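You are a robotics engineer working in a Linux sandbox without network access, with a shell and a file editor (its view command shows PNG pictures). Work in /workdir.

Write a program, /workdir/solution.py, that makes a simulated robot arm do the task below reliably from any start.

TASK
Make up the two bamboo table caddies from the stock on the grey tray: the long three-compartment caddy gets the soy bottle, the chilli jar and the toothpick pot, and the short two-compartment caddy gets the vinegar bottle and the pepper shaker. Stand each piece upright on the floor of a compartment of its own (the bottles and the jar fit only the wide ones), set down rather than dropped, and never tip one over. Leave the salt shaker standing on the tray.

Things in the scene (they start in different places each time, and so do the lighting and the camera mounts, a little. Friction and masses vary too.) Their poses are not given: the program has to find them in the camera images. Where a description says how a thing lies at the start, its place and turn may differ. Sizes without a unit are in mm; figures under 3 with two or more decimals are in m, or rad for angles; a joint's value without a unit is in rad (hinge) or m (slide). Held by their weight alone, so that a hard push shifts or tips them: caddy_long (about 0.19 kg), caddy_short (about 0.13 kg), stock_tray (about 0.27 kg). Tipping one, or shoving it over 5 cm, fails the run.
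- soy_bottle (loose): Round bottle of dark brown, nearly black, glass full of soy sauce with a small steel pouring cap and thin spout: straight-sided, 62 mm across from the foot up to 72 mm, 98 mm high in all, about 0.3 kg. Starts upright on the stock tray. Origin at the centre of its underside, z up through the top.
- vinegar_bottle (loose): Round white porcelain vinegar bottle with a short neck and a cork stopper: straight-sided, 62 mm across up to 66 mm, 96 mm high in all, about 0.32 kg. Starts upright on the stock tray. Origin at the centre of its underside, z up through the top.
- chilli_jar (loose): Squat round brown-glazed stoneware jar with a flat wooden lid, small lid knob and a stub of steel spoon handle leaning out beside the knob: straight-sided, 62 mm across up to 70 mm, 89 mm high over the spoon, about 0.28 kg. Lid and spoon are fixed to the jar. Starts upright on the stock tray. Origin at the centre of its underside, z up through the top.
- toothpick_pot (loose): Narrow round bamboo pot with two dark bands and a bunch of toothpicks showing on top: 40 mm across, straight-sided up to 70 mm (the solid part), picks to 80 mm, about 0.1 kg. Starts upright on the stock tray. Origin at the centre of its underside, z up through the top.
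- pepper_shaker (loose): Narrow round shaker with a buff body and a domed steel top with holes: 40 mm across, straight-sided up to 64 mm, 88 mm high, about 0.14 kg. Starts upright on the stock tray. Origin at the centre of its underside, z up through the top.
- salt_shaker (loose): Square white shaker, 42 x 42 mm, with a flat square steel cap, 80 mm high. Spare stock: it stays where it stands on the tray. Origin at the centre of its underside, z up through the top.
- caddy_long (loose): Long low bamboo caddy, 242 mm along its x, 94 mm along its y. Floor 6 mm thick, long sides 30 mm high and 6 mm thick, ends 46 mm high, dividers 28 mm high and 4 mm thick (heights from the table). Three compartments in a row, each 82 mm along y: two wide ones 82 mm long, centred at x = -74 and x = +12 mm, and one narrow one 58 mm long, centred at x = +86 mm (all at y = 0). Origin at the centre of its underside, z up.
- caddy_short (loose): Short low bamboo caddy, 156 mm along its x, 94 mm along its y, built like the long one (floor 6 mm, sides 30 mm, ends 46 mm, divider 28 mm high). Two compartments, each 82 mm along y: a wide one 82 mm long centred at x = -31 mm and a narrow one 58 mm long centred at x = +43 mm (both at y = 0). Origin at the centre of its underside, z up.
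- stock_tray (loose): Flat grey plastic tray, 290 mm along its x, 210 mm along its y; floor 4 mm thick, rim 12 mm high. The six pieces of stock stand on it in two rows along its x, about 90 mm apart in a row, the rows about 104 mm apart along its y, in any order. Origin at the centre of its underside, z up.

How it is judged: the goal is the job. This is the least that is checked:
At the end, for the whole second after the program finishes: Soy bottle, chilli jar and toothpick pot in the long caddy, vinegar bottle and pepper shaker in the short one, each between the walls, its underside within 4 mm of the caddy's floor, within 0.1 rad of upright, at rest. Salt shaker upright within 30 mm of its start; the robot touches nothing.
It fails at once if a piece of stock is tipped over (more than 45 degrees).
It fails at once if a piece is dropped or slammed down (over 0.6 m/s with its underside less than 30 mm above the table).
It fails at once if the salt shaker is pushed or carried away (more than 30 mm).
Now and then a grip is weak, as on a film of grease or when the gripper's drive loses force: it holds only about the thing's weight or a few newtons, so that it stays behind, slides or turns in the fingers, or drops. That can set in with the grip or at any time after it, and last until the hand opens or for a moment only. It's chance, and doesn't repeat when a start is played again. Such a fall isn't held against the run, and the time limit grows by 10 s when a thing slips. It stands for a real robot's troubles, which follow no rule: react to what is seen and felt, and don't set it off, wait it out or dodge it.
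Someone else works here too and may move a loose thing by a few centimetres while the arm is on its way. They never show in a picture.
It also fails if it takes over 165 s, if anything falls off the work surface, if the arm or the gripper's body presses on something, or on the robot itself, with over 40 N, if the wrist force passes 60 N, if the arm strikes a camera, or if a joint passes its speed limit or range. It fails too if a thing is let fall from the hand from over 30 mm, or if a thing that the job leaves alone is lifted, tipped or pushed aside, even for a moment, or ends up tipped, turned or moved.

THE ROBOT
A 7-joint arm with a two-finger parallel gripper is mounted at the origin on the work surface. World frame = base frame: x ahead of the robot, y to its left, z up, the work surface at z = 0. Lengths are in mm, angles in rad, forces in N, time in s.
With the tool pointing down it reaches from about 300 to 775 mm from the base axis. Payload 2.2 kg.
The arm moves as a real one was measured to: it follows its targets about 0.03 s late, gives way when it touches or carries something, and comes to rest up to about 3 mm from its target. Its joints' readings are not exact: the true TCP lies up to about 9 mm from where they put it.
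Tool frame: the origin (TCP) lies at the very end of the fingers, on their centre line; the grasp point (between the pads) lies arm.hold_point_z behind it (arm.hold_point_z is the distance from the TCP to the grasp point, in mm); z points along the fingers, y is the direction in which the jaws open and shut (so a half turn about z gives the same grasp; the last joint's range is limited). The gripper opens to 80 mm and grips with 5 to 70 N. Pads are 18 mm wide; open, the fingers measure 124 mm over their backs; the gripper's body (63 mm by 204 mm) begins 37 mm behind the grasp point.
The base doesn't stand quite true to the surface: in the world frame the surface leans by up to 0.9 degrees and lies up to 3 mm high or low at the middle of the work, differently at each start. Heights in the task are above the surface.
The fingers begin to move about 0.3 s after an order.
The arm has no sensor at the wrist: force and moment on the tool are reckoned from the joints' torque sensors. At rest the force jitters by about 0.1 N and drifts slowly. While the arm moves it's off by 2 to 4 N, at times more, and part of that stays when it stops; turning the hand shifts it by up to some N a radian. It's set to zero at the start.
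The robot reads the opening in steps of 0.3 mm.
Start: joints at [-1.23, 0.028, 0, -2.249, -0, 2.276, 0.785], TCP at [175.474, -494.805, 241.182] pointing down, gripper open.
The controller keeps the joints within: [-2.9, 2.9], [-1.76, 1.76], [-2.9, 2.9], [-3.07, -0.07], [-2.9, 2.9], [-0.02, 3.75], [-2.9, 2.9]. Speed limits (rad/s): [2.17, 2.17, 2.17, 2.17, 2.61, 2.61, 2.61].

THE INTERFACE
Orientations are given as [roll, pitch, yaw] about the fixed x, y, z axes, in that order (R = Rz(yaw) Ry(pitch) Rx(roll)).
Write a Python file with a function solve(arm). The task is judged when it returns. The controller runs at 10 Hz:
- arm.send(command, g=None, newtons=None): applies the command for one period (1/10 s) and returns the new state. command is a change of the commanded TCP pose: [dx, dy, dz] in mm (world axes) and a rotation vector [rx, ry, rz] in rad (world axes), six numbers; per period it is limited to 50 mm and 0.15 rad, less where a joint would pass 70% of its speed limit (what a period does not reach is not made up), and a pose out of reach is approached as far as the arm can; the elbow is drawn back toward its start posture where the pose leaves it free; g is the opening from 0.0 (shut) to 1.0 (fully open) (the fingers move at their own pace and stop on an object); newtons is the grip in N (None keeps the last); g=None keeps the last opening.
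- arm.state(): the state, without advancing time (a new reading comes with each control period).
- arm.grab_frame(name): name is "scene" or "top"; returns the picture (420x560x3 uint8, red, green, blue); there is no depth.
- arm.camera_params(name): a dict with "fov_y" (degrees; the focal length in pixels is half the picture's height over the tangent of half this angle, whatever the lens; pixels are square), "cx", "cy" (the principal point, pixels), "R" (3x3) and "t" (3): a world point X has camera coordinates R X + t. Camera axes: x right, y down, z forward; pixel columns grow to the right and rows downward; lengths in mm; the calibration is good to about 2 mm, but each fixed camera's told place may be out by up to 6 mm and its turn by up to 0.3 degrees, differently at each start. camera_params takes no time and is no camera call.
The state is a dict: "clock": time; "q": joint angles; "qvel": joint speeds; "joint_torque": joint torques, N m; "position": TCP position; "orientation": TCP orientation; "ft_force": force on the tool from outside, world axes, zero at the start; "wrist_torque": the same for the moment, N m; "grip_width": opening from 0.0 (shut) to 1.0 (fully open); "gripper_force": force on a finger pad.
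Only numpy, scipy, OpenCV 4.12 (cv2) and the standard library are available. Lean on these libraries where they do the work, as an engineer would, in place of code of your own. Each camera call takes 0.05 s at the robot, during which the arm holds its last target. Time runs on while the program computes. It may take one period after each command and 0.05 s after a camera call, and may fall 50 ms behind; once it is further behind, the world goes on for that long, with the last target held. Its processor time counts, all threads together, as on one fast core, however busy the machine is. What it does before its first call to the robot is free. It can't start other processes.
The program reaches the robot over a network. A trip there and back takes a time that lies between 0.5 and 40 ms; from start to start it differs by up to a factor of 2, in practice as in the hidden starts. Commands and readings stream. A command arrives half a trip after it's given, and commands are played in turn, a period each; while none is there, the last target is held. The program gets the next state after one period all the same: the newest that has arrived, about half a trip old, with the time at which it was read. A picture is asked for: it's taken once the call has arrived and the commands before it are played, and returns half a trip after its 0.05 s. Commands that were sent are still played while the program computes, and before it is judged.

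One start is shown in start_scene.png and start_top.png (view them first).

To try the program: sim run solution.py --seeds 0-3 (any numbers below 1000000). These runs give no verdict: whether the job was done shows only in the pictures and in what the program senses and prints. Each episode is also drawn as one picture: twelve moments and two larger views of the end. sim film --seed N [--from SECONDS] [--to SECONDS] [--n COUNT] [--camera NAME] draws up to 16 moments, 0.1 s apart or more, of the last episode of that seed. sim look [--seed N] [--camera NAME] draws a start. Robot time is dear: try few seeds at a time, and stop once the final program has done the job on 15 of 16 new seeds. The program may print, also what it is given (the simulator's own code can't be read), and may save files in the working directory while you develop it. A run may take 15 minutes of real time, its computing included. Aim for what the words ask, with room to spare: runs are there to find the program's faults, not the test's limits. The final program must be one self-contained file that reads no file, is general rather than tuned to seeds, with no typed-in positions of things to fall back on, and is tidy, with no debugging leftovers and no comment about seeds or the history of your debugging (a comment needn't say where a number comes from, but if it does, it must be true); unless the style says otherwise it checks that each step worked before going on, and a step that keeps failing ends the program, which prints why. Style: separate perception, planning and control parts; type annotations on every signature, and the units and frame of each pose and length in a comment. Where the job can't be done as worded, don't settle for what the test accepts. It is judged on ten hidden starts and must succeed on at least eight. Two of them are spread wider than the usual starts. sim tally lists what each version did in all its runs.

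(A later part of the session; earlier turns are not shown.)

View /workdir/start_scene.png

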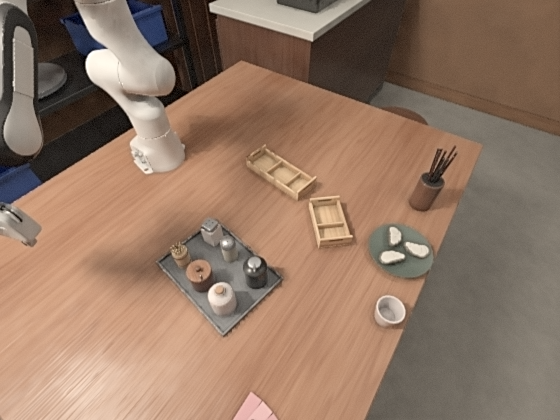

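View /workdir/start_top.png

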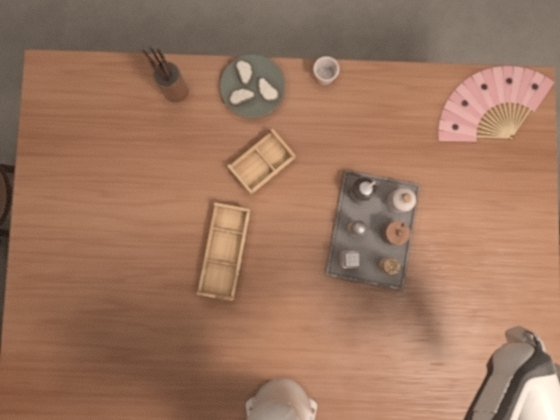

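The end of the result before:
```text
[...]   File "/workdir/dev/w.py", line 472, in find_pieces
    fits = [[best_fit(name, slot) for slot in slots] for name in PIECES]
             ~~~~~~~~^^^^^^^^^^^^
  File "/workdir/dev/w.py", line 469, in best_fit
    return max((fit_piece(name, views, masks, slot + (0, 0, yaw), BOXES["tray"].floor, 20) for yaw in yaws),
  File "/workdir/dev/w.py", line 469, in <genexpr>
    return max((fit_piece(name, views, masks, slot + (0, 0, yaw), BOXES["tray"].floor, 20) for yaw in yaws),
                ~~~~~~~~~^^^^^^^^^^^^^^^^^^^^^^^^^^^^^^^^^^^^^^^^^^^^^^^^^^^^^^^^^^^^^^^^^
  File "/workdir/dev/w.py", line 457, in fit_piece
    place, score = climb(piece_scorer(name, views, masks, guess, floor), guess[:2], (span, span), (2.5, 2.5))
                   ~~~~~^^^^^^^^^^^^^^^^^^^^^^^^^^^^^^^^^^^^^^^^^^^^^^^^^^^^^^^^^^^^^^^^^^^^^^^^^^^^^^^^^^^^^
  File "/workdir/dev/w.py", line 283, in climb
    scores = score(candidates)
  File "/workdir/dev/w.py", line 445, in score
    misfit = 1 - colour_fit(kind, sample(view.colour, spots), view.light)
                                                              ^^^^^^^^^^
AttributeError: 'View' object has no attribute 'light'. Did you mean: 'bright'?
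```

```bash
cd /workdir; python3 - <<'E'
s=open('dev/b_percep.py').read()
s=s.replace('''            blank_out(self.clear, outline)
''','''            blank_out(self.clear, outline)
        table = camera.project(at_height(GRID[::12, ::12], 0))
        self.light = float(np.median(sample(self.bright, table)[sample(self.clear, table) > 0.9]))
''')
s=s.replace("along, across = (np.linspace(-half + 8, half - 8, int(half / 5)) for half in (end, side))","along, across = np.linspace(8 - end, end - 8, int(end / 6)), np.linspace(8 - side, side - 8, 12)")
open('dev/b_percep.py','w').write(s)
E
cat dev/a_model.py dev/dbg.py dev/b_percep.py dev/c_cal.py > dev/w.py; OPENBLAS_NUM_THREADS=1 python3 dev/t1.py | grep -v errors
```

View /workdir/pics/z0.png

```text
tray [498.78 348.39   2.79] [0.42, 0.01, 0.02]
long [443.    -3.06   5.95] [0.37, 0.46, 0.0, -0.03, 0.13, 0.16]
short [ 430.44 -246.17    0.92] [-0.03, -0.01, 0.47, 0.41, -0.03, -0.02]
tie tray [-14.39  14.    -0.01] 0.26
tie long [-12.44   3.89  -0.01] 0.45
tie short [-10.11  -0.39   0.01] 0.54
misfits [-1.07  0.25  0.1   0.99  0.87  0.16 -0.29 -0.23  0.45 -0.44 -0.05 -0.03] 
[('soy', 0.29, -0.14), ('vinegar', 0.31, 0.11), ('chilli', 0.34, 0.03), ('toothpick', 0.4, 0.25), ('pepper', 0.41, 0.29), ('salt', 0.34, 0.35)]
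SEED 0 [0.35 0.08 0.41] [(-6.0, 42.0), (-1.0, -51.0), (-95.0, -48.0), (86.0, 55.0), (-94.0, 44.0), (91.0, -51.0)]
tray [548.33 384.     3.05] [0.48, 0.06, 0.02]
long [ 606.06 -359.28    0.7 ] [0.13, 0.19, 0.24, 0.32, 0.35, 0.33]
short [473.22  24.     5.22] [-0.02, 0.01, 0.42, 0.47, 0.01, -0.0]
tie tray [ 4.28 -2.33 -0.01] 0.3
tie long [  8.17 -12.06  -0.  ] 0.58
tie short [ 5.83 -8.94  0.  ] 0.54
misfits [-0.82  0.53  0.1   0.42  0.01 -0.66  0.01  0.35  0.26 -0.09  0.28 -0.65] 
[('soy', 0.1, 0.01), ('vinegar', 0.42, 0.09), ('chilli', 0.4, 0.01), ('toothpick', 0.33, 0.3), ('pepper', 0.18, 0.2), ('salt', 0.22, 0.29)]
SEED 1 [0.34 0.09 0.39] [(-5.0, -43.0), (-84.0, 31.0), (84.0, 40.0), (-9.0, 58.0), (82.0, -42.0), (-92.0, -44.0)]
tray [625.94 -20.33   0.15] [0.45, 0.26, 0.14]
long [522.39 340.89   6.03] [0.36, 0.43, 0.19, 0.24, -0.04, -0.02]
short [ 449.44 -349.11    3.02] [-0.03, -0.02, 0.39, 0.36, 0.02, 0.02]
tie tray [-8.94  6.61  0.  ] 0.37
tie long [-10.5   7.    0. ] 0.56
tie short [-5.06 -1.94  0.01] 0.57
misfits [ 0.04  1.14 -0.71  1.6   0.19 -0.39 -0.13 -0.26  0.49 -0.58  0.1  -0.45] 
[('soy', 0.26, -0.03), ('vinegar', 0.42, 0.09), ('chilli', 0.41, 0.07), ('toothpick', 0.4, 0.31), ('pepper', 0.36, 0.24), ('salt', 0.39, 0.24)]
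SEED 2 [0.33 0.07 0.41] [(-87.0, -56.0), (-85.0, 49.0), (91.0, 50.0), (83.0, -52.0), (-7.0, 26.0), (2.0, -57.0)]
tray [438.   358.28   0.01] [0.43, 0.23, 0.05]
long [ 505.17 -313.5     0.29] [0.24, 0.11, 0.45, 0.36, -0.0, -0.02]
short [480.   -94.83   3.67] [-0.02, 0.01, -0.03, 0.01, 0.42, 0.47]
tie tray [-0.78  7.39  0.01] 0.32
tie long [2.33 1.56 0.01] 0.55
tie short [1.56 1.56 0.01] 0.54
misfits [-0.35  0.63 -0.11  0.05 -0.36  0.6   0.15 -0.22  0.27 -0.61  0.27 -0.29] 
[('soy', 0.17, -0.11), ('vinegar', 0.27, 0.08), ('chilli', 0.36, 0.01), ('toothpick', 0.27, 0.31), ('pepper', 0.31, 0.27), ('salt', 0.28, 0.32)]
SEED 3 [0.35 0.07 0.4 ] [(2.0, 49.0), (-89.0, 46.0), (-80.0, -47.0), (86.0, 42.0), (89.0, -29.0), (1.0, -52.0)]
tray [560.72  78.39   3.08] [0.45, 0.19, 0.02]
long [600.17 378.     6.01] [0.34, 0.44, 0.1, 0.13, 0.16, 0.23]
short [ 478.44 -325.17    3.76] [-0.02, 0.02, 0.32, 0.35, -0.01, 0.03]
tie tray [-1.94 10.11  0.  ] 0.3
tie long [-4.67  8.56  0.  ] 0.45
tie short [-0.39  0.78  0.01] 0.46
misfits [-1.76  1.28 -1.21  1.49  0.91 -0.33  0.3  -0.54  0.27 -0.36  0.52 -0.41] 
[('soy', 0.28, 0.08), ('vinegar', 0.5, 0.08), ('chilli', 0.48, 0.12), ('toothpick', 0.37, 0.33), ('pepper', 0.31, 0.25), ('salt', 0.42, 0.27)]
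SEED 4 [0.33 0.07 0.39] [(91.0, -40.0), (85.0, 54.0), (0.0, -46.0), (-78.0, -24.0), (-80.0, 58.0), (-5.0, 60.0)]
tray [ 498.   -349.17   -0.02] [0.46, 0.25, 0.07]
long [463.33  55.    -0.05] [0.45, 0.37, 0.1, 0.18, -0.01, -0.01]
short [551.22 334.67   2.96] [-0.01, 0.0, 0.48, 0.42, 0.01, 0.02]
tie tray [ 2.72 -4.67  0.01] 0.42
tie long [-0.78 -2.33  0.01] 0.51
tie short [-3.89  1.56  0.  ] 0.53
misfits [-0.28 -0.02  0.17 -0.18 -0.12 -0.03  0.09 -0.23 -0.    0.28  0.26  0.24] 
[('soy', 0.43, 0.05), ('vinegar', 0.54, 0.12), ('chilli', 0.43, 0.05), ('toothpick', 0.26, 0.3), ('pepper', 0.41, 0.36), ('salt', 0.38, 0.3)]
SEED 5 [0.33 0.07 0.43] [(91.0, 51.0), (-4.0, 54.0), (-83.0, 36.0), (-83.0, -48.0), (75.0, -38.0), (2.0, -50.0)]
tray [ 522.39 -303.11    0.17] [0.47, 0.1, 0.01]
long [570.33 -86.5    0.06] [-0.01, 0.0, 0.06, 0.07, 0.45, 0.34]
short [585.44 306.     4.74] [-0.03, 0.01, 0.39, 0.43, 0.03, 0.0]
tie tray [-0.39  6.61 -0.  ] 0.38
tie long [2.33 5.06 0.  ] 0.48
tie short [ 1.94  7.   -0.01] 0.5
misfits [ 0.4   0.55  0.1   0.48 -0.41 -0.75 -0.32 -0.94  0.09  0.39 -0.04  0.24] 
[('soy', 0.42, 0.04), ('vinegar', 0.56, 0.15), ('chilli', 0.47, 0.06), ('toothpick', 0.38, 0.32), ('pepper', 0.34, 0.28), ('salt', 0.47, 0.28)]
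SEED 6 [0.33 0.07 0.42] [(-80.0, -28.0), (89.0, -53.0), (3.0, 50.0), (-93.0, 55.0), (6.0, -32.0), (91.0, 51.0)]
tray [433.17 332.72   3.  ] [0.44, 0.24, 0.03]
long [636.78 104.33   6.18] [0.31, 0.41, 0.2, 0.12, -0.02, 0.01]
short [ 589.56 -232.06    1.49] [-0.02, -0.01, 0.46, 0.38, 0.0, -0.0]
tie tray [-2.72 15.94 -0.  ] 0.27
tie long [-1.17  5.83  0.  ] 0.56
tie short [-1.17  1.94  0.01] 0.55
misfits [-1.28  0.42 -0.64  1.21  0.54  0.05  0.2  -0.79  0.88 -0.22 -0.27 -0.06] 
[('soy', 0.17, -0.08), ('vinegar', 0.35, 0.1), ('chilli', 0.41, 0.03), ('toothpick', 0.35, 0.3), ('pepper', 0.25, 0.24), ('salt', 0.36, 0.27)]
SEED 7 [0.35 0.07 0.38] [(89.0, 57.0), (-89.0, -48.0), (-84.0, 52.0), (-11.0, -33.0), (88.0, -45.0), (-5.0, 57.0)]
tray [ 440.72 -352.28    2.5 ] [0.42, 0.04, 0.09]
long [392.89 343.56   0.52] [0.41, 0.34, 0.16, 0.19, 0.01, -0.03]
short [502.83 -27.11   4.99] [0.43, 0.5, -0.02, -0.01, 0.07, 0.07]
tie tray [4.28 4.28 0.  ] 0.38
tie long [ 8.94 -6.61  0.01] 0.34
tie short [ 7.78 -1.17 -0.01] 0.49
misfits [-0.03  0.95 -0.15  0.13  0.1   0.37  0.77 -0.43 -0.05 -1.06 -0.59 -0.35] 
[('soy', 0.26, -0.06), ('vinegar', 0.38, 0.06), ('chilli', 0.29, -0.02), ('toothpick', 0.29, 0.23), ('pepper', 0.32, 0.31), ('salt', 0.42, 0.3)]
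SEED 8 [0.32 0.07 0.42] [(-8.0, -40.0), (92.0, 42.0), (-3.0, 51.0), (80.0, -55.0), (-93.0, 27.0), (-91.0, -48.0)]
tray [452.33 330.39   2.72] [0.42, 0.06, 0.06]
long [419.22 -75.06   0.5 ] [0.47, 0.38, 0.08, 0.1, 0.0, -0.0]
short [ 536.11 -235.89    2.09] [-0.02, 0.01, 0.44, 0.36, 0.0, 0.0]
tie tray [-15.94  10.89  -0.  ] 0.19
tie long [-11.67   1.17  -0.  ] 0.49
tie short [-9.33  0.    0.01] 0.54
misfits [-0.65  0.26  0.35  1.15  0.63 -0.75  0.01  0.1   0.11 -0.52 -0.23  0.35] 
[('soy', 0.26, -0.07), ('vinegar', 0.39, 0.08), ('chilli', 0.26, 0.04), ('toothpick', 0.34, 0.14), ('pepper', 0.34, 0.28), ('salt', 0.37, 0.37)]
SEED 9 [0.34 0.08 0.4 ] [(88.0, -47.0), (-82.0, 42.0), (-1.0, -36.0), (78.0, 58.0), (-91.0, -45.0), (-2.0, 52.0)]
tray [460.44 361.17   2.88] [0.43, 0.06, 0.04]
long [621.67 -20.11   6.09] [0.36, 0.47, 0.13, 0.18, 0.0, -0.02]
short [ 584.89 -207.06    1.62] [0.0, 0.02, 0.46, 0.4, -0.03, -0.04]
tie tray [-2.72 15.94  0.  ] 0.26
tie long [ 2.72  5.83 -0.  ] 0.47
tie short [4.28 3.5  0.  ] 0.56
misfits [-0.44  0.3   0.35  1.14  0.42 -0.06 -0.29 -0.38 -0.14 -0.72 -0.1   0.25] 
[('soy', 0.17, -0.12), ('vinegar', 0.33, 0.05), ('chilli', 0.4, 0.04), ('toothpick', 0.38, 0.24), ('pepper', 0.34, 0.22), ('salt', 0.27, 0.29)]
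SEED 10 [0.33 0.07 0.41] [(-86.0, 48.0), (86.0, 53.0), (-14.0, -36.0), (-92.0, -45.0), (6.0, 42.0), (90.0, -44.0)]
tray [ 439.94 -312.78    2.71] [0.48, 0.04, 0.06]
long [408.22 173.39   5.96] [0.39, 0.46, 0.0, -0.02, 0.08, 0.18]
short [542.67 -85.17   3.49] [-0.02, -0.02, 0.4, 0.46, 0.09, 0.1]
tie tray [ 0.39 -1.17  0.  ] 0.42
tie long [ 3.11 -6.22  0.02] 0.38
tie short [ 3.11 -3.5  -0.01] 0.52
misfits [ 0.37  0.4  -0.07  0.48 -0.22  0.13  1.08 -0.28 -0.4  -0.43 -0.44 -0.58] 
[('soy', 0.21, 0.04), ('vinegar', 0.56, 0.11), ('chilli', 0.43, 0.03), ('toothpick', 0.37, 0.29), ('pepper', 0.35, 0.32), ('salt', 0.49, 0.32)]
SEED 11 [0.36 0.07 0.42] [(90.0, 54.0), (-95.0, -50.0), (88.0, -50.0), (-20.0, -33.0), (-7.0, 47.0), (-89.0, 52.0)]
tray [488.72 368.72   0.32] [0.48, 0.25, 0.04]
long [585.89   1.33   6.13] [0.34, 0.42, 0.12, 0.12, -0.05, -0.05]
short [ 502.06 -305.44    3.39] [0.38, 0.44, -0.02, 0.0, -0.0, -0.0]
tie tray [ 1.17 -5.83  0.02] 0.36
tie long [ 1.17 -5.83  0.01] 0.45
tie short [ 2.72 -3.89  0.01] 0.57
misfits [-0.45  0.68  0.26 -0.41  0.17 -0.3   0.85 -0.37 -0.1   0.02 -0.51  0.19] 
[('soy', 0.31, 0.01), ('vinegar', 0.47, 0.04), ('chilli', 0.33, 0.07), ('toothpick', 0.26, 0.24), ('pepper', 0.4, 0.29), ('salt', 0.36, 0.37)]
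SEED 12 [0.34 0.07 0.42] [(-83.0, -41.0), (-2.0, 54.0), (-87.0, 50.0), (76.0, -55.0), (-2.0, -56.0), (88.0, 48.0)]
tray [523.56 331.94   3.07] [0.35, 0.08, 0.09]
long [576.56   8.33  -0.06] [0.38, 0.34, 0.21, 0.13, -0.01, -0.0]
short [ 474.17 -287.22    2.7 ] [0.01, -0.01, 0.49, 0.41, -0.02, -0.04]
tie tray [-9.72  5.06 -0.  ] 0.28
tie long [-7.   -2.33 -0.  ] 0.5
tie short [-5.83 -3.11  0.  ] 0.6
misfits [-0.59  0.56  0.03  0.89  0.62 -0.68  0.21 -0.66 -0.09 -0.11 -0.02  0.3 ] 
[('soy', 0.13, -0.06), ('vinegar', 0.3, 0.1), ('chilli', 0.24, -0.05), ('toothpick', 0.33, 0.2), ('pepper', 0.36, 0.3), ('salt', 0.38, 0.37)]
SEED 13 [0.35 0.08 0.43] [(82.0, -37.0), (2.0, 52.0), (-92.0, -46.0), (-11.0, -37.0), (-84.0, 52.0), (89.0, 52.0)]
tray [463.94 272.72   3.02] [0.46, 0.0, 0.05]
long [ 636.61 -182.72    0.6 ] [0.44, 0.37, 0.3, 0.22, 0.21, 0.19]
short [656.72  55.72   0.84] [0.45, 0.4, -0.01, -0.01, 0.03, 0.02]
tie tray [-1.17  6.61 -0.  ] 0.32
tie long [-1.94  0.    0.  ] 0.54
tie short [-0.78  0.39  0.  ] 0.48
misfits [-0.85  0.3  -0.59  0.84  0.44  0.53  0.19 -0.29  0.34 -0.52  0.1  -0.59] 
[('soy', 0.26, 0.05), ('vinegar', 0.52, 0.07), ('chilli', 0.31, 0.09), ('toothpick', 0.27, 0.23), ('pepper', 0.33, 0.27), ('salt', 0.38, 0.32)]
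SEED 14 [0.36 0.07 0.46] [(-95.0, 48.0), (7.0, 29.0), (83.0, -30.0), (-74.0, -35.0), (85.0, 58.0), (-6.0, -54.0)]
tray [ 475.17 -211.17    0.21] [0.39, 0.21, 0.03]
long [560.11 366.56   5.98] [0.13, 0.14, 0.35, 0.37, 0.09, 0.08]
short [633.11 119.78   4.82] [0.38, 0.45, -0.01, 0.03, 0.01, 0.0]
tie tray [-0.78 -3.11 -0.  ] 0.41
tie long [0.39 0.   0.  ] 0.39
tie short [ 0.78 -4.28  0.  ] 0.44
misfits [ 0.28  0.24 -0.01  0.04 -0.32  0.73 -0.34  0.29  0.11 -0.63  0.25 -0.68] 
[('soy', 0.26, -0.02), ('vinegar', 0.44, 0.05), ('chilli', 0.34, -0.02), ('toothpick', 0.26, 0.27), ('pepper', 0.33, 0.38), ('salt', 0.44, 0.34)]
SEED 15 [0.39 0.08 0.5 ] [(-73.0, 33.0), (94.0, -53.0), (-85.0, -57.0), (6.0, -48.0), (10.0, 40.0), (88.0, 49.0)]
tray [539.61 237.5    3.01] [0.49, 0.05, 0.05]
long [455.22  -3.11   0.03] [0.43, 0.34, 0.15, 0.11, 0.02, -0.03]
short [ 553.56 -397.61    1.69] [-0.01, -0.0, -0.01, -0.0, 0.42, 0.37]
tie tray [ 2.72 12.83  0.  ] 0.39
tie long [5.44 6.61 0.  ] 0.45
tie short [ 5.44 12.06  0.  ] 0.6
misfits [-0.35  1.01 -0.2   0.58  0.51 -1.72  0.76 -1.11 -0.61  0.44 -0.19  0.19] 
[('soy', 0.37, -0.02), ('vinegar', 0.44, 0.14), ('chilli', 0.42, 0.06), ('toothpick', 0.32, 0.33), ('pepper', 0.27, 0.27), ('salt', 0.31, 0.34)]
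SEED 16 [0.39 0.08 0.47] [(1.0, 54.0), (-94.0, -49.0), (-90.0, 54.0), (89.0, -51.0), (84.0, 30.0), (-2.0, -48.0)]
tray [ 500.72 -281.22    2.82] [0.43, 0.07, 0.05]
long [534.94 281.44   0.05] [0.39, 0.34, 0.17, 0.14, 0.02, -0.01]
short [580.44  69.5    0.19] [0.48, 0.4, -0.03, 0.01, 0.07, 0.04]
tie tray [ 8.17 -6.22  0.  ] 0.39
tie long [ 5.44 -1.17  0.  ] 0.52
tie short [ 7.78 -3.89  0.01] 0.51
misfits [ 0.17 -0.23  0.19  0.04  0.17  0.5   0.03  0.31 -0.38 -0.24 -0.35 -0.44] 
[('soy', 0.31, 0.06), ('vinegar', 0.59, 0.2), ('chilli', 0.39, 0.08), ('toothpick', 0.28, 0.26), ('pepper', 0.08, 0.36), ('salt', 0.5, 0.27)]
SEED 17 [0.42 0.09 0.51] [(84.0, 47.0), (-91.0, 52.0), (-89.0, -44.0), (85.0, -41.0), (-7.0, -55.0), (-2.0, 56.0)]
tray [ 497.61 -341.83    0.35] [0.44, 0.08, 0.05]
long [602.67 392.5    6.03] [0.09, 0.21, 0.12, 0.08, 0.32, 0.43]
short [580.06   5.22  -0.01] [0.38, 0.34, -0.02, -0.01, 0.01, 0.01]
tie tray [0.39 0.39 0.  ] 0.37
tie long [3.11 1.56 0.  ] 0.47
tie short [ 3.11  0.   -0.03] 0.43
misfits [ 0.34  0.5   0.2  -0.03 -0.01  0.36 -0.02  0.15  0.09 -1.04 -0.83 -0.07] 
[('soy', 0.37, -0.06), ('vinegar', 0.43, 0.07), ('chilli', 0.31, -0.07), ('toothpick', 0.26, 0.22), ('pepper', 0.39, 0.24), ('salt', 0.35, 0.25)]
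SEED 18 [0.39 0.08 0.51] [(2.0, -51.0), (71.0, 40.0), (-84.0, -49.0), (-20.0, 30.0), (87.0, -46.0), (-93.0, 50.0)]
tray [501.5  300.39   2.85] [0.44, 0.04, 0.14]
long [ 401.61 -237.5     6.  ] [0.31, 0.39, 0.18, 0.12, -0.05, -0.01]
short [439.94 -87.89   6.02] [0.33, 0.38, -0.0, -0.01, 0.02, 0.01]
tie tray [-14.39   6.22   0.  ] 0.32
tie long [-9.33 -4.67  0.  ] 0.53
tie short [-10.11  -4.67   0.01] 0.46
misfits [-0.58  0.48 -0.15  1.17 -0.04  0.52 -0.11 -0.03  0.55 -0.71  0.6  -0.99] 
[('soy', 0.27, -0.0), ('vinegar', 0.48, 0.15), ('chilli', 0.42, 0.06), ('toothpick', 0.29, 0.31), ('pepper', 0.22, 0.3), ('salt', 0.38, 0.32)]
SEED 19 [0.41 0.08 0.46] [(84.0, 52.0), (-3.0, -49.0), (-6.0, 51.0), (-93.0, 41.0), (81.0, -33.0), (-93.0, -53.0)]
```

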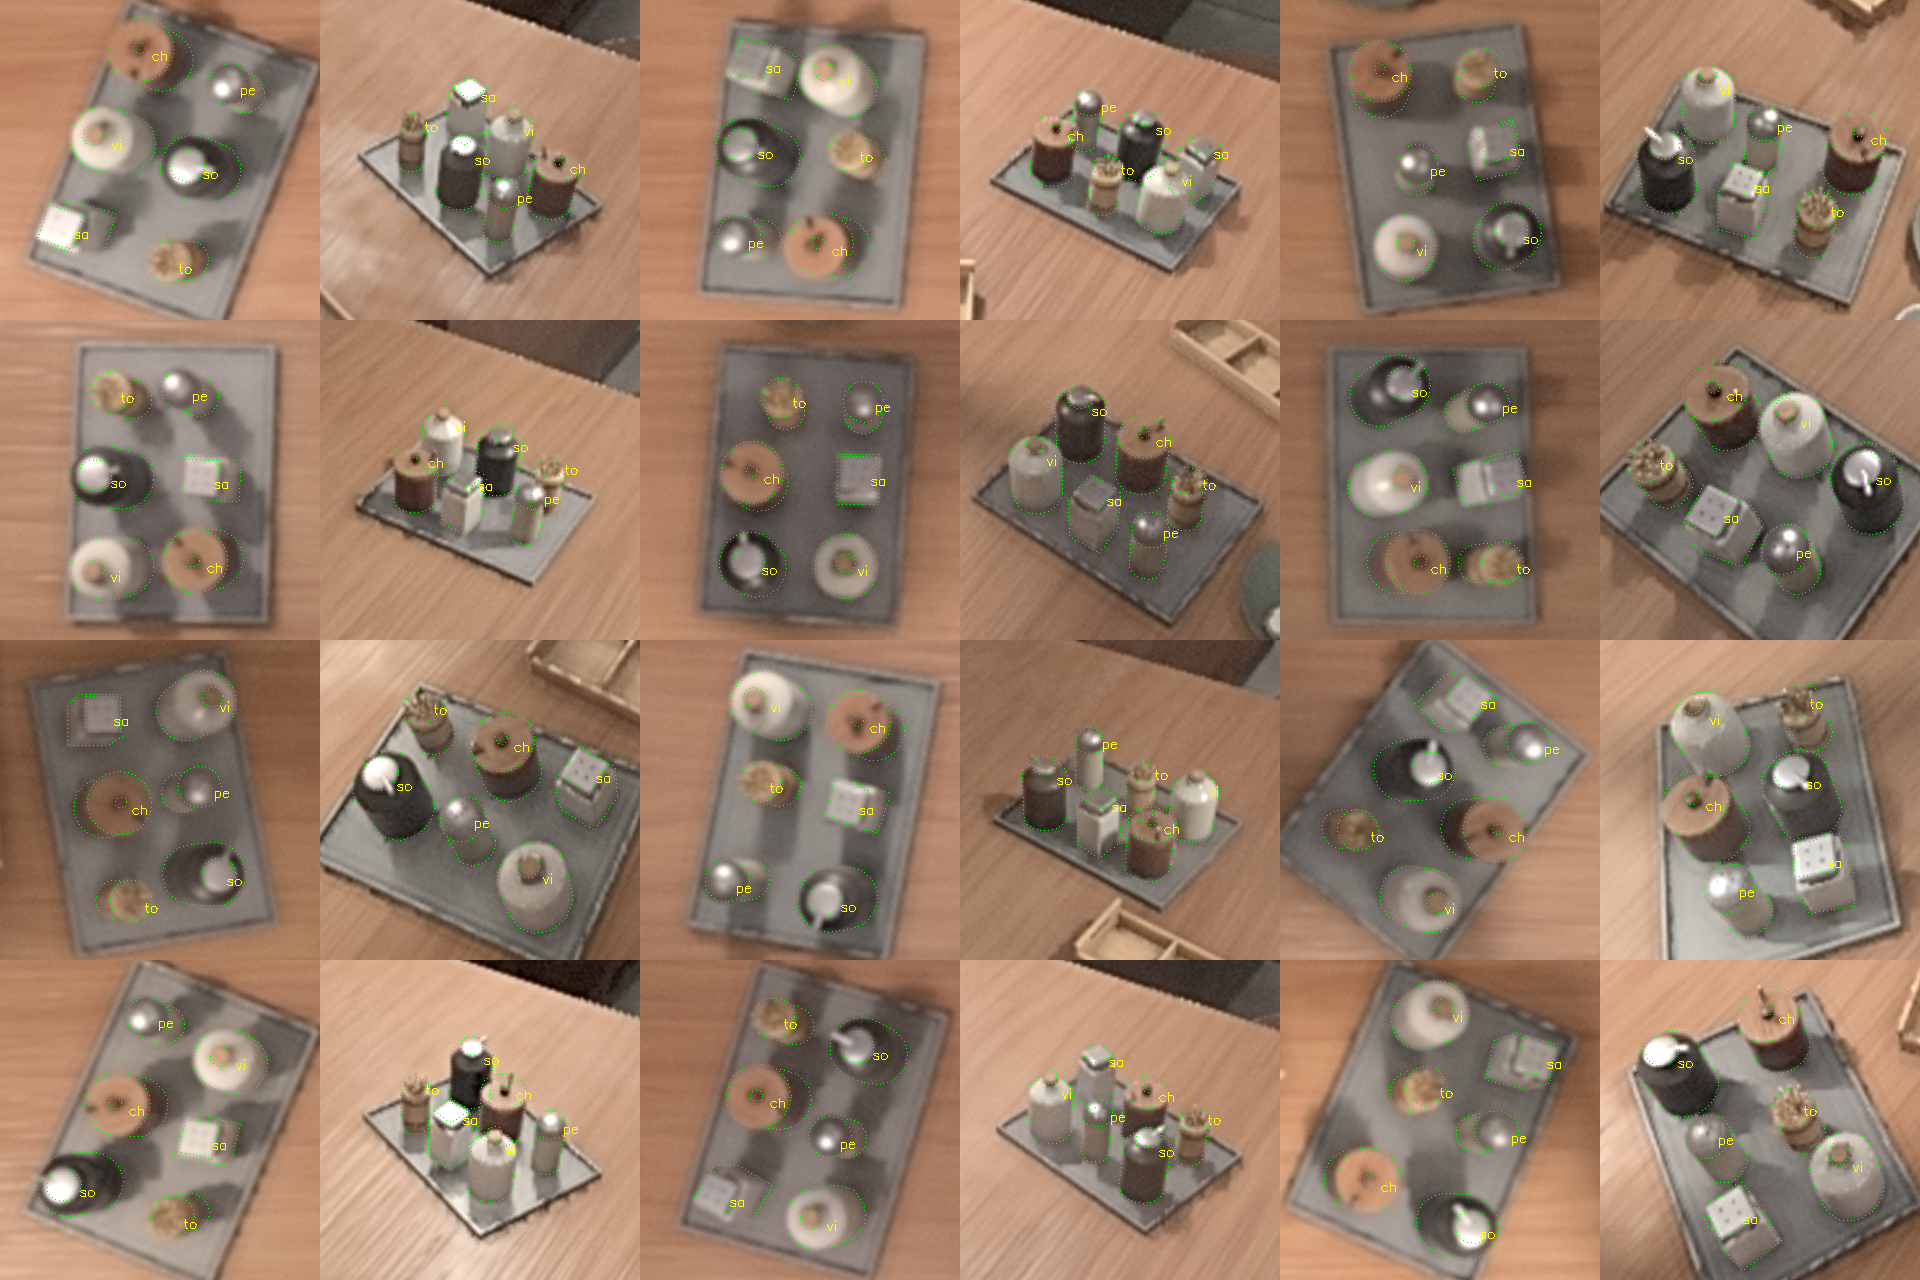

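```bash
cd /workdir; python3 - <<'E'
s=open('dev/b_percep.py').read()
a=s.index("        line = tops.copy()");b=s.index("        outward = 2.0")
s=s[:a]+"        pixels = view.camera.project(tops)\n        tangent = view.camera.project(ahead) - pixels\n"+s[b:]
s=s.replace("""    tops = to_table(poses, points)
    ahead = to_table(poses, points + directions) - tops""","    tops, ahead = to_table(poses, points), to_table(poses, points + directions)")
s=s.replace('.floor, 20) for','.floor, 35) for')
open('dev/b_percep.py','w').write(s)
E
cat dev/a_model.py dev/dbg.py dev/b_percep.py dev/c_cal.py > dev/w.py; OPENBLAS_NUM_THREADS=1 python3 dev/t1.py | grep -E "misfits|soy"
cat > dev/t3.py <<'E'
from t1 import *
F=pickle.load(open('data/fits.pkl','rb'));side={n:[] for n in PIECES};topv={n:[] for n in PIECES}
for s in F:
    d,_=load(s);cams,B,P=F[s]
    for n,p in P.items():
        c=cams[0]
        g=lattice(np.zeros(2),(45,45),(.3,.3)).reshape(301,301,2)
        z={'soy':90,'vinegar':94,'chilli':75,'toothpick':72,'pepper':76,'salt':80}[n]
        topv[n].append(sample(np.mean(d['top'],0).astype(np.float32),c.project(at_height(g@turn(p[2]).T+p[:2],z+4))))
        c=cams[1];v=c.place[:2]-p[:2]
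        if length(v)>800:
            u=np.array([-v[1],v[0]])/length(v);g=lattice(np.zeros(2),(75,45),(.3,.3)).reshape(501,301,2)
            X=np.concatenate([p[:2]+g[...,1:]*u,49-g[...,:1]],-1);side[n].append(sample(np.mean(d['scene'],0).astype(np.float32),c.project(X)))
im=np.vstack([np.hstack([np.median(k[n],0) for n in PIECES]) for k in(side,topv)])
for z in range(0,110,10): im[int(250+(45-z)/.3),::6]=(0,255,0)
cv2.imwrite('pics/z.png',im[...,::-1].astype(np.uint8))
E
python3 dev/t3.py
```

View /workdir/pics/z.png

```text
misfits [-0.79 -0.19  0.31  0.04  0.66  0.94 -0.39  0.67  0.35 -0.44 -0.06 -0.48] 
[('soy', 0.27, -0.16), ('vinegar', 0.29, 0.09), ('chilli', 0.34, 0.03), ('toothpick', 0.4, 0.25), ('pepper', 0.38, 0.27), ('salt', 0.34, 0.32)]
misfits [-0.55 -0.45 -0.1  -0.57  0.01 -0.33 -0.21 -0.37  0.37  0.99  0.41  0.69] 
[('soy', 0.08, -0.02), ('vinegar', 0.4, 0.06), ('chilli', 0.45, 0.02), ('toothpick', 0.34, 0.29), ('pepper', 0.22, 0.2), ('salt', 0.26, 0.22)]
misfits [ 0.25 -0.22  0.03 -0.34  0.06  0.73 -0.18  0.16  0.29 -0.38 -0.28  0.37] 
[('soy', 0.25, -0.03), ('vinegar', 0.42, 0.06), ('chilli', 0.41, 0.05), ('toothpick', 0.46, 0.32), ('pepper', 0.35, 0.26), ('salt', 0.4, 0.25)]
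misfits [-0.13 -0.13  0.59 -0.34 -0.41  0.23  0.24 -0.5  -0.03  0.12 -0.18  0.55] 
[('soy', 0.19, -0.1), ('vinegar', 0.3, 0.08), ('chilli', 0.41, -0.0), ('toothpick', 0.26, 0.32), ('pepper', 0.33, 0.32), ('salt', 0.35, 0.34)]
misfits [-0.78 -0.63 -0.7  -0.43  0.67  0.69  0.16  0.4   0.22  0.07  0.29  0.14] 
[('soy', 0.26, 0.08), ('vinegar', 0.5, 0.07), ('chilli', 0.49, 0.12), ('toothpick', 0.39, 0.34), ('pepper', 0.31, 0.26), ('salt', 0.41, 0.26)]
misfits [-0.25 -0.37 -0.16 -0.18  0.09  0.41  0.18  0.06 -0.02  0.05  0.31  0.11] 
[('soy', 0.47, 0.05), ('vinegar', 0.54, 0.12), ('chilli', 0.44, 0.05), ('toothpick', 0.29, 0.31), ('pepper', 0.42, 0.36), ('salt', 0.4, 0.3)]
misfits [-0.12 -0.67 -0.33 -0.08  0.31  0.5   0.1   0.46  0.1   0.2  -0.2  -0.28] 
[('soy', 0.41, 0.05), ('vinegar', 0.53, 0.11), ('chilli', 0.47, 0.07), ('toothpick', 0.4, 0.32), ('pepper', 0.33, 0.25), ('salt', 0.44, 0.26)]
misfits [-0.94  0.04 -0.33 -0.49  0.23  0.67  0.02  0.54  0.88 -0.12 -0.18 -0.38] 
[('soy', 0.15, -0.07), ('vinegar', 0.34, 0.09), ('chilli', 0.43, 0.02), ('toothpick', 0.31, 0.29), ('pepper', 0.29, 0.28), ('salt', 0.35, 0.27)]
misfits [ 0.01  0.38  0.01 -0.32  0.11 -0.16  0.59 -0.56 -0.15  0.05 -0.65  0.34] 
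[('soy', 0.26, -0.06), ('vinegar', 0.37, 0.1), ('chilli', 0.36, -0.03), ('toothpick', 0.29, 0.24), ('pepper', 0.33, 0.29), ('salt', 0.42, 0.31)]
misfits [-0.24 -0.34 -0.01  0.14  0.75  0.41  0.17  0.52  0.07 -0.37 -0.41 -0.12] 
[('soy', 0.26, -0.03), ('vinegar', 0.44, 0.05), ('chilli', 0.31, 0.06), ('toothpick', 0.36, 0.18), ('pepper', 0.37, 0.3), ('salt', 0.39, 0.32)]
misfits [-0.32  0.06  0.38 -0.25  0.22  0.52 -0.28  0.73 -0.13 -0.57 -0.06 -0.32] 
[('soy', 0.14, -0.11), ('vinegar', 0.34, 0.03), ('chilli', 0.42, 0.04), ('toothpick', 0.33, 0.24), ('pepper', 0.33, 0.22), ('salt', 0.31, 0.27)]
misfits [-0.01  0.07  0.14 -0.31 -0.27 -0.13  0.89 -0.43 -0.34  0.59 -0.23  0.05] 
[('soy', 0.24, 0.07), ('vinegar', 0.56, 0.11), ('chilli', 0.43, 0.05), ('toothpick', 0.41, 0.3), ('pepper', 0.34, 0.29), ('salt', 0.46, 0.3)]
misfits [-0.77 -0.51  0.49 -1.09  0.1   0.6   0.91  0.94 -0.04 -0.24 -0.53 -0.21] 
[('soy', 0.34, 0.02), ('vinegar', 0.49, 0.04), ('chilli', 0.38, 0.04), ('toothpick', 0.31, 0.23), ('pepper', 0.37, 0.32), ('salt', 0.39, 0.34)]
misfits [-0.41 -0.   -0.12 -0.38  0.53  0.31  0.24  0.52 -0.04 -0.19 -0.05 -0.2 ] 
[('soy', 0.15, -0.07), ('vinegar', 0.32, 0.09), ('chilli', 0.26, -0.02), ('toothpick', 0.32, 0.19), ('pepper', 0.36, 0.34), ('salt', 0.43, 0.32)]
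misfits [ 0.02 -0.22 -0.48 -0.43  0.37  0.23  0.3  -0.25 -0.12  0.33 -0.2   0.27] 
[('soy', 0.25, 0.05), ('vinegar', 0.52, 0.06), ('chilli', 0.34, 0.06), ('toothpick', 0.23, 0.23), ('pepper', 0.3, 0.3), ('salt', 0.41, 0.32)]
misfits [ 0.04 -0.36  0.03 -0.13 -0.35  0.44 -0.55  0.16  0.37  0.21  0.38 -0.31] 
[('soy', 0.32, -0.02), ('vinegar', 0.46, 0.07), ('chilli', 0.38, -0.02), ('toothpick', 0.3, 0.29), ('pepper', 0.34, 0.36), ('salt', 0.44, 0.32)]
misfits [ 0.49 -0.11 -0.07 -0.43  0.15 -0.24  0.49  0.14 -0.77  0.66 -0.31 -0.17] 
[('soy', 0.36, -0.0), ('vinegar', 0.44, 0.16), ('chilli', 0.49, 0.04), ('toothpick', 0.34, 0.35), ('pepper', 0.34, 0.28), ('salt', 0.34, 0.32)]
misfits [ 0.2  -0.45 -0.09 -0.12  0.16  0.27 -0.06  0.26 -0.15 -0.   -0.19 -0.05] 
[('soy', 0.3, 0.08), ('vinegar', 0.59, 0.19), ('chilli', 0.41, 0.09), ('toothpick', 0.29, 0.27), ('pepper', 0.39, 0.35), ('salt', 0.52, 0.25)]
misfits [ 0.2  -0.06  0.08 -0.18  0.01  0.1  -0.15 -0.11  0.36 -0.34 -0.71  0.69] 
[('soy', 0.41, -0.03), ('vinegar', 0.46, 0.07), ('chilli', 0.34, -0.07), ('toothpick', 0.4, 0.23), ('pepper', 0.39, 0.24), ('salt', 0.39, 0.26)]
misfits [-0.36  0.08 -0.17  0.26 -0.16  0.22 -0.03 -0.16  0.44  0.01  0.61 -0.27] 
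[('soy', 0.28, -0.02), ('vinegar', 0.47, 0.13), ('chilli', 0.48, 0.01), ('toothpick', 0.32, 0.32), ('pepper', 0.27, 0.31), ('salt', 0.4, 0.33)]
```

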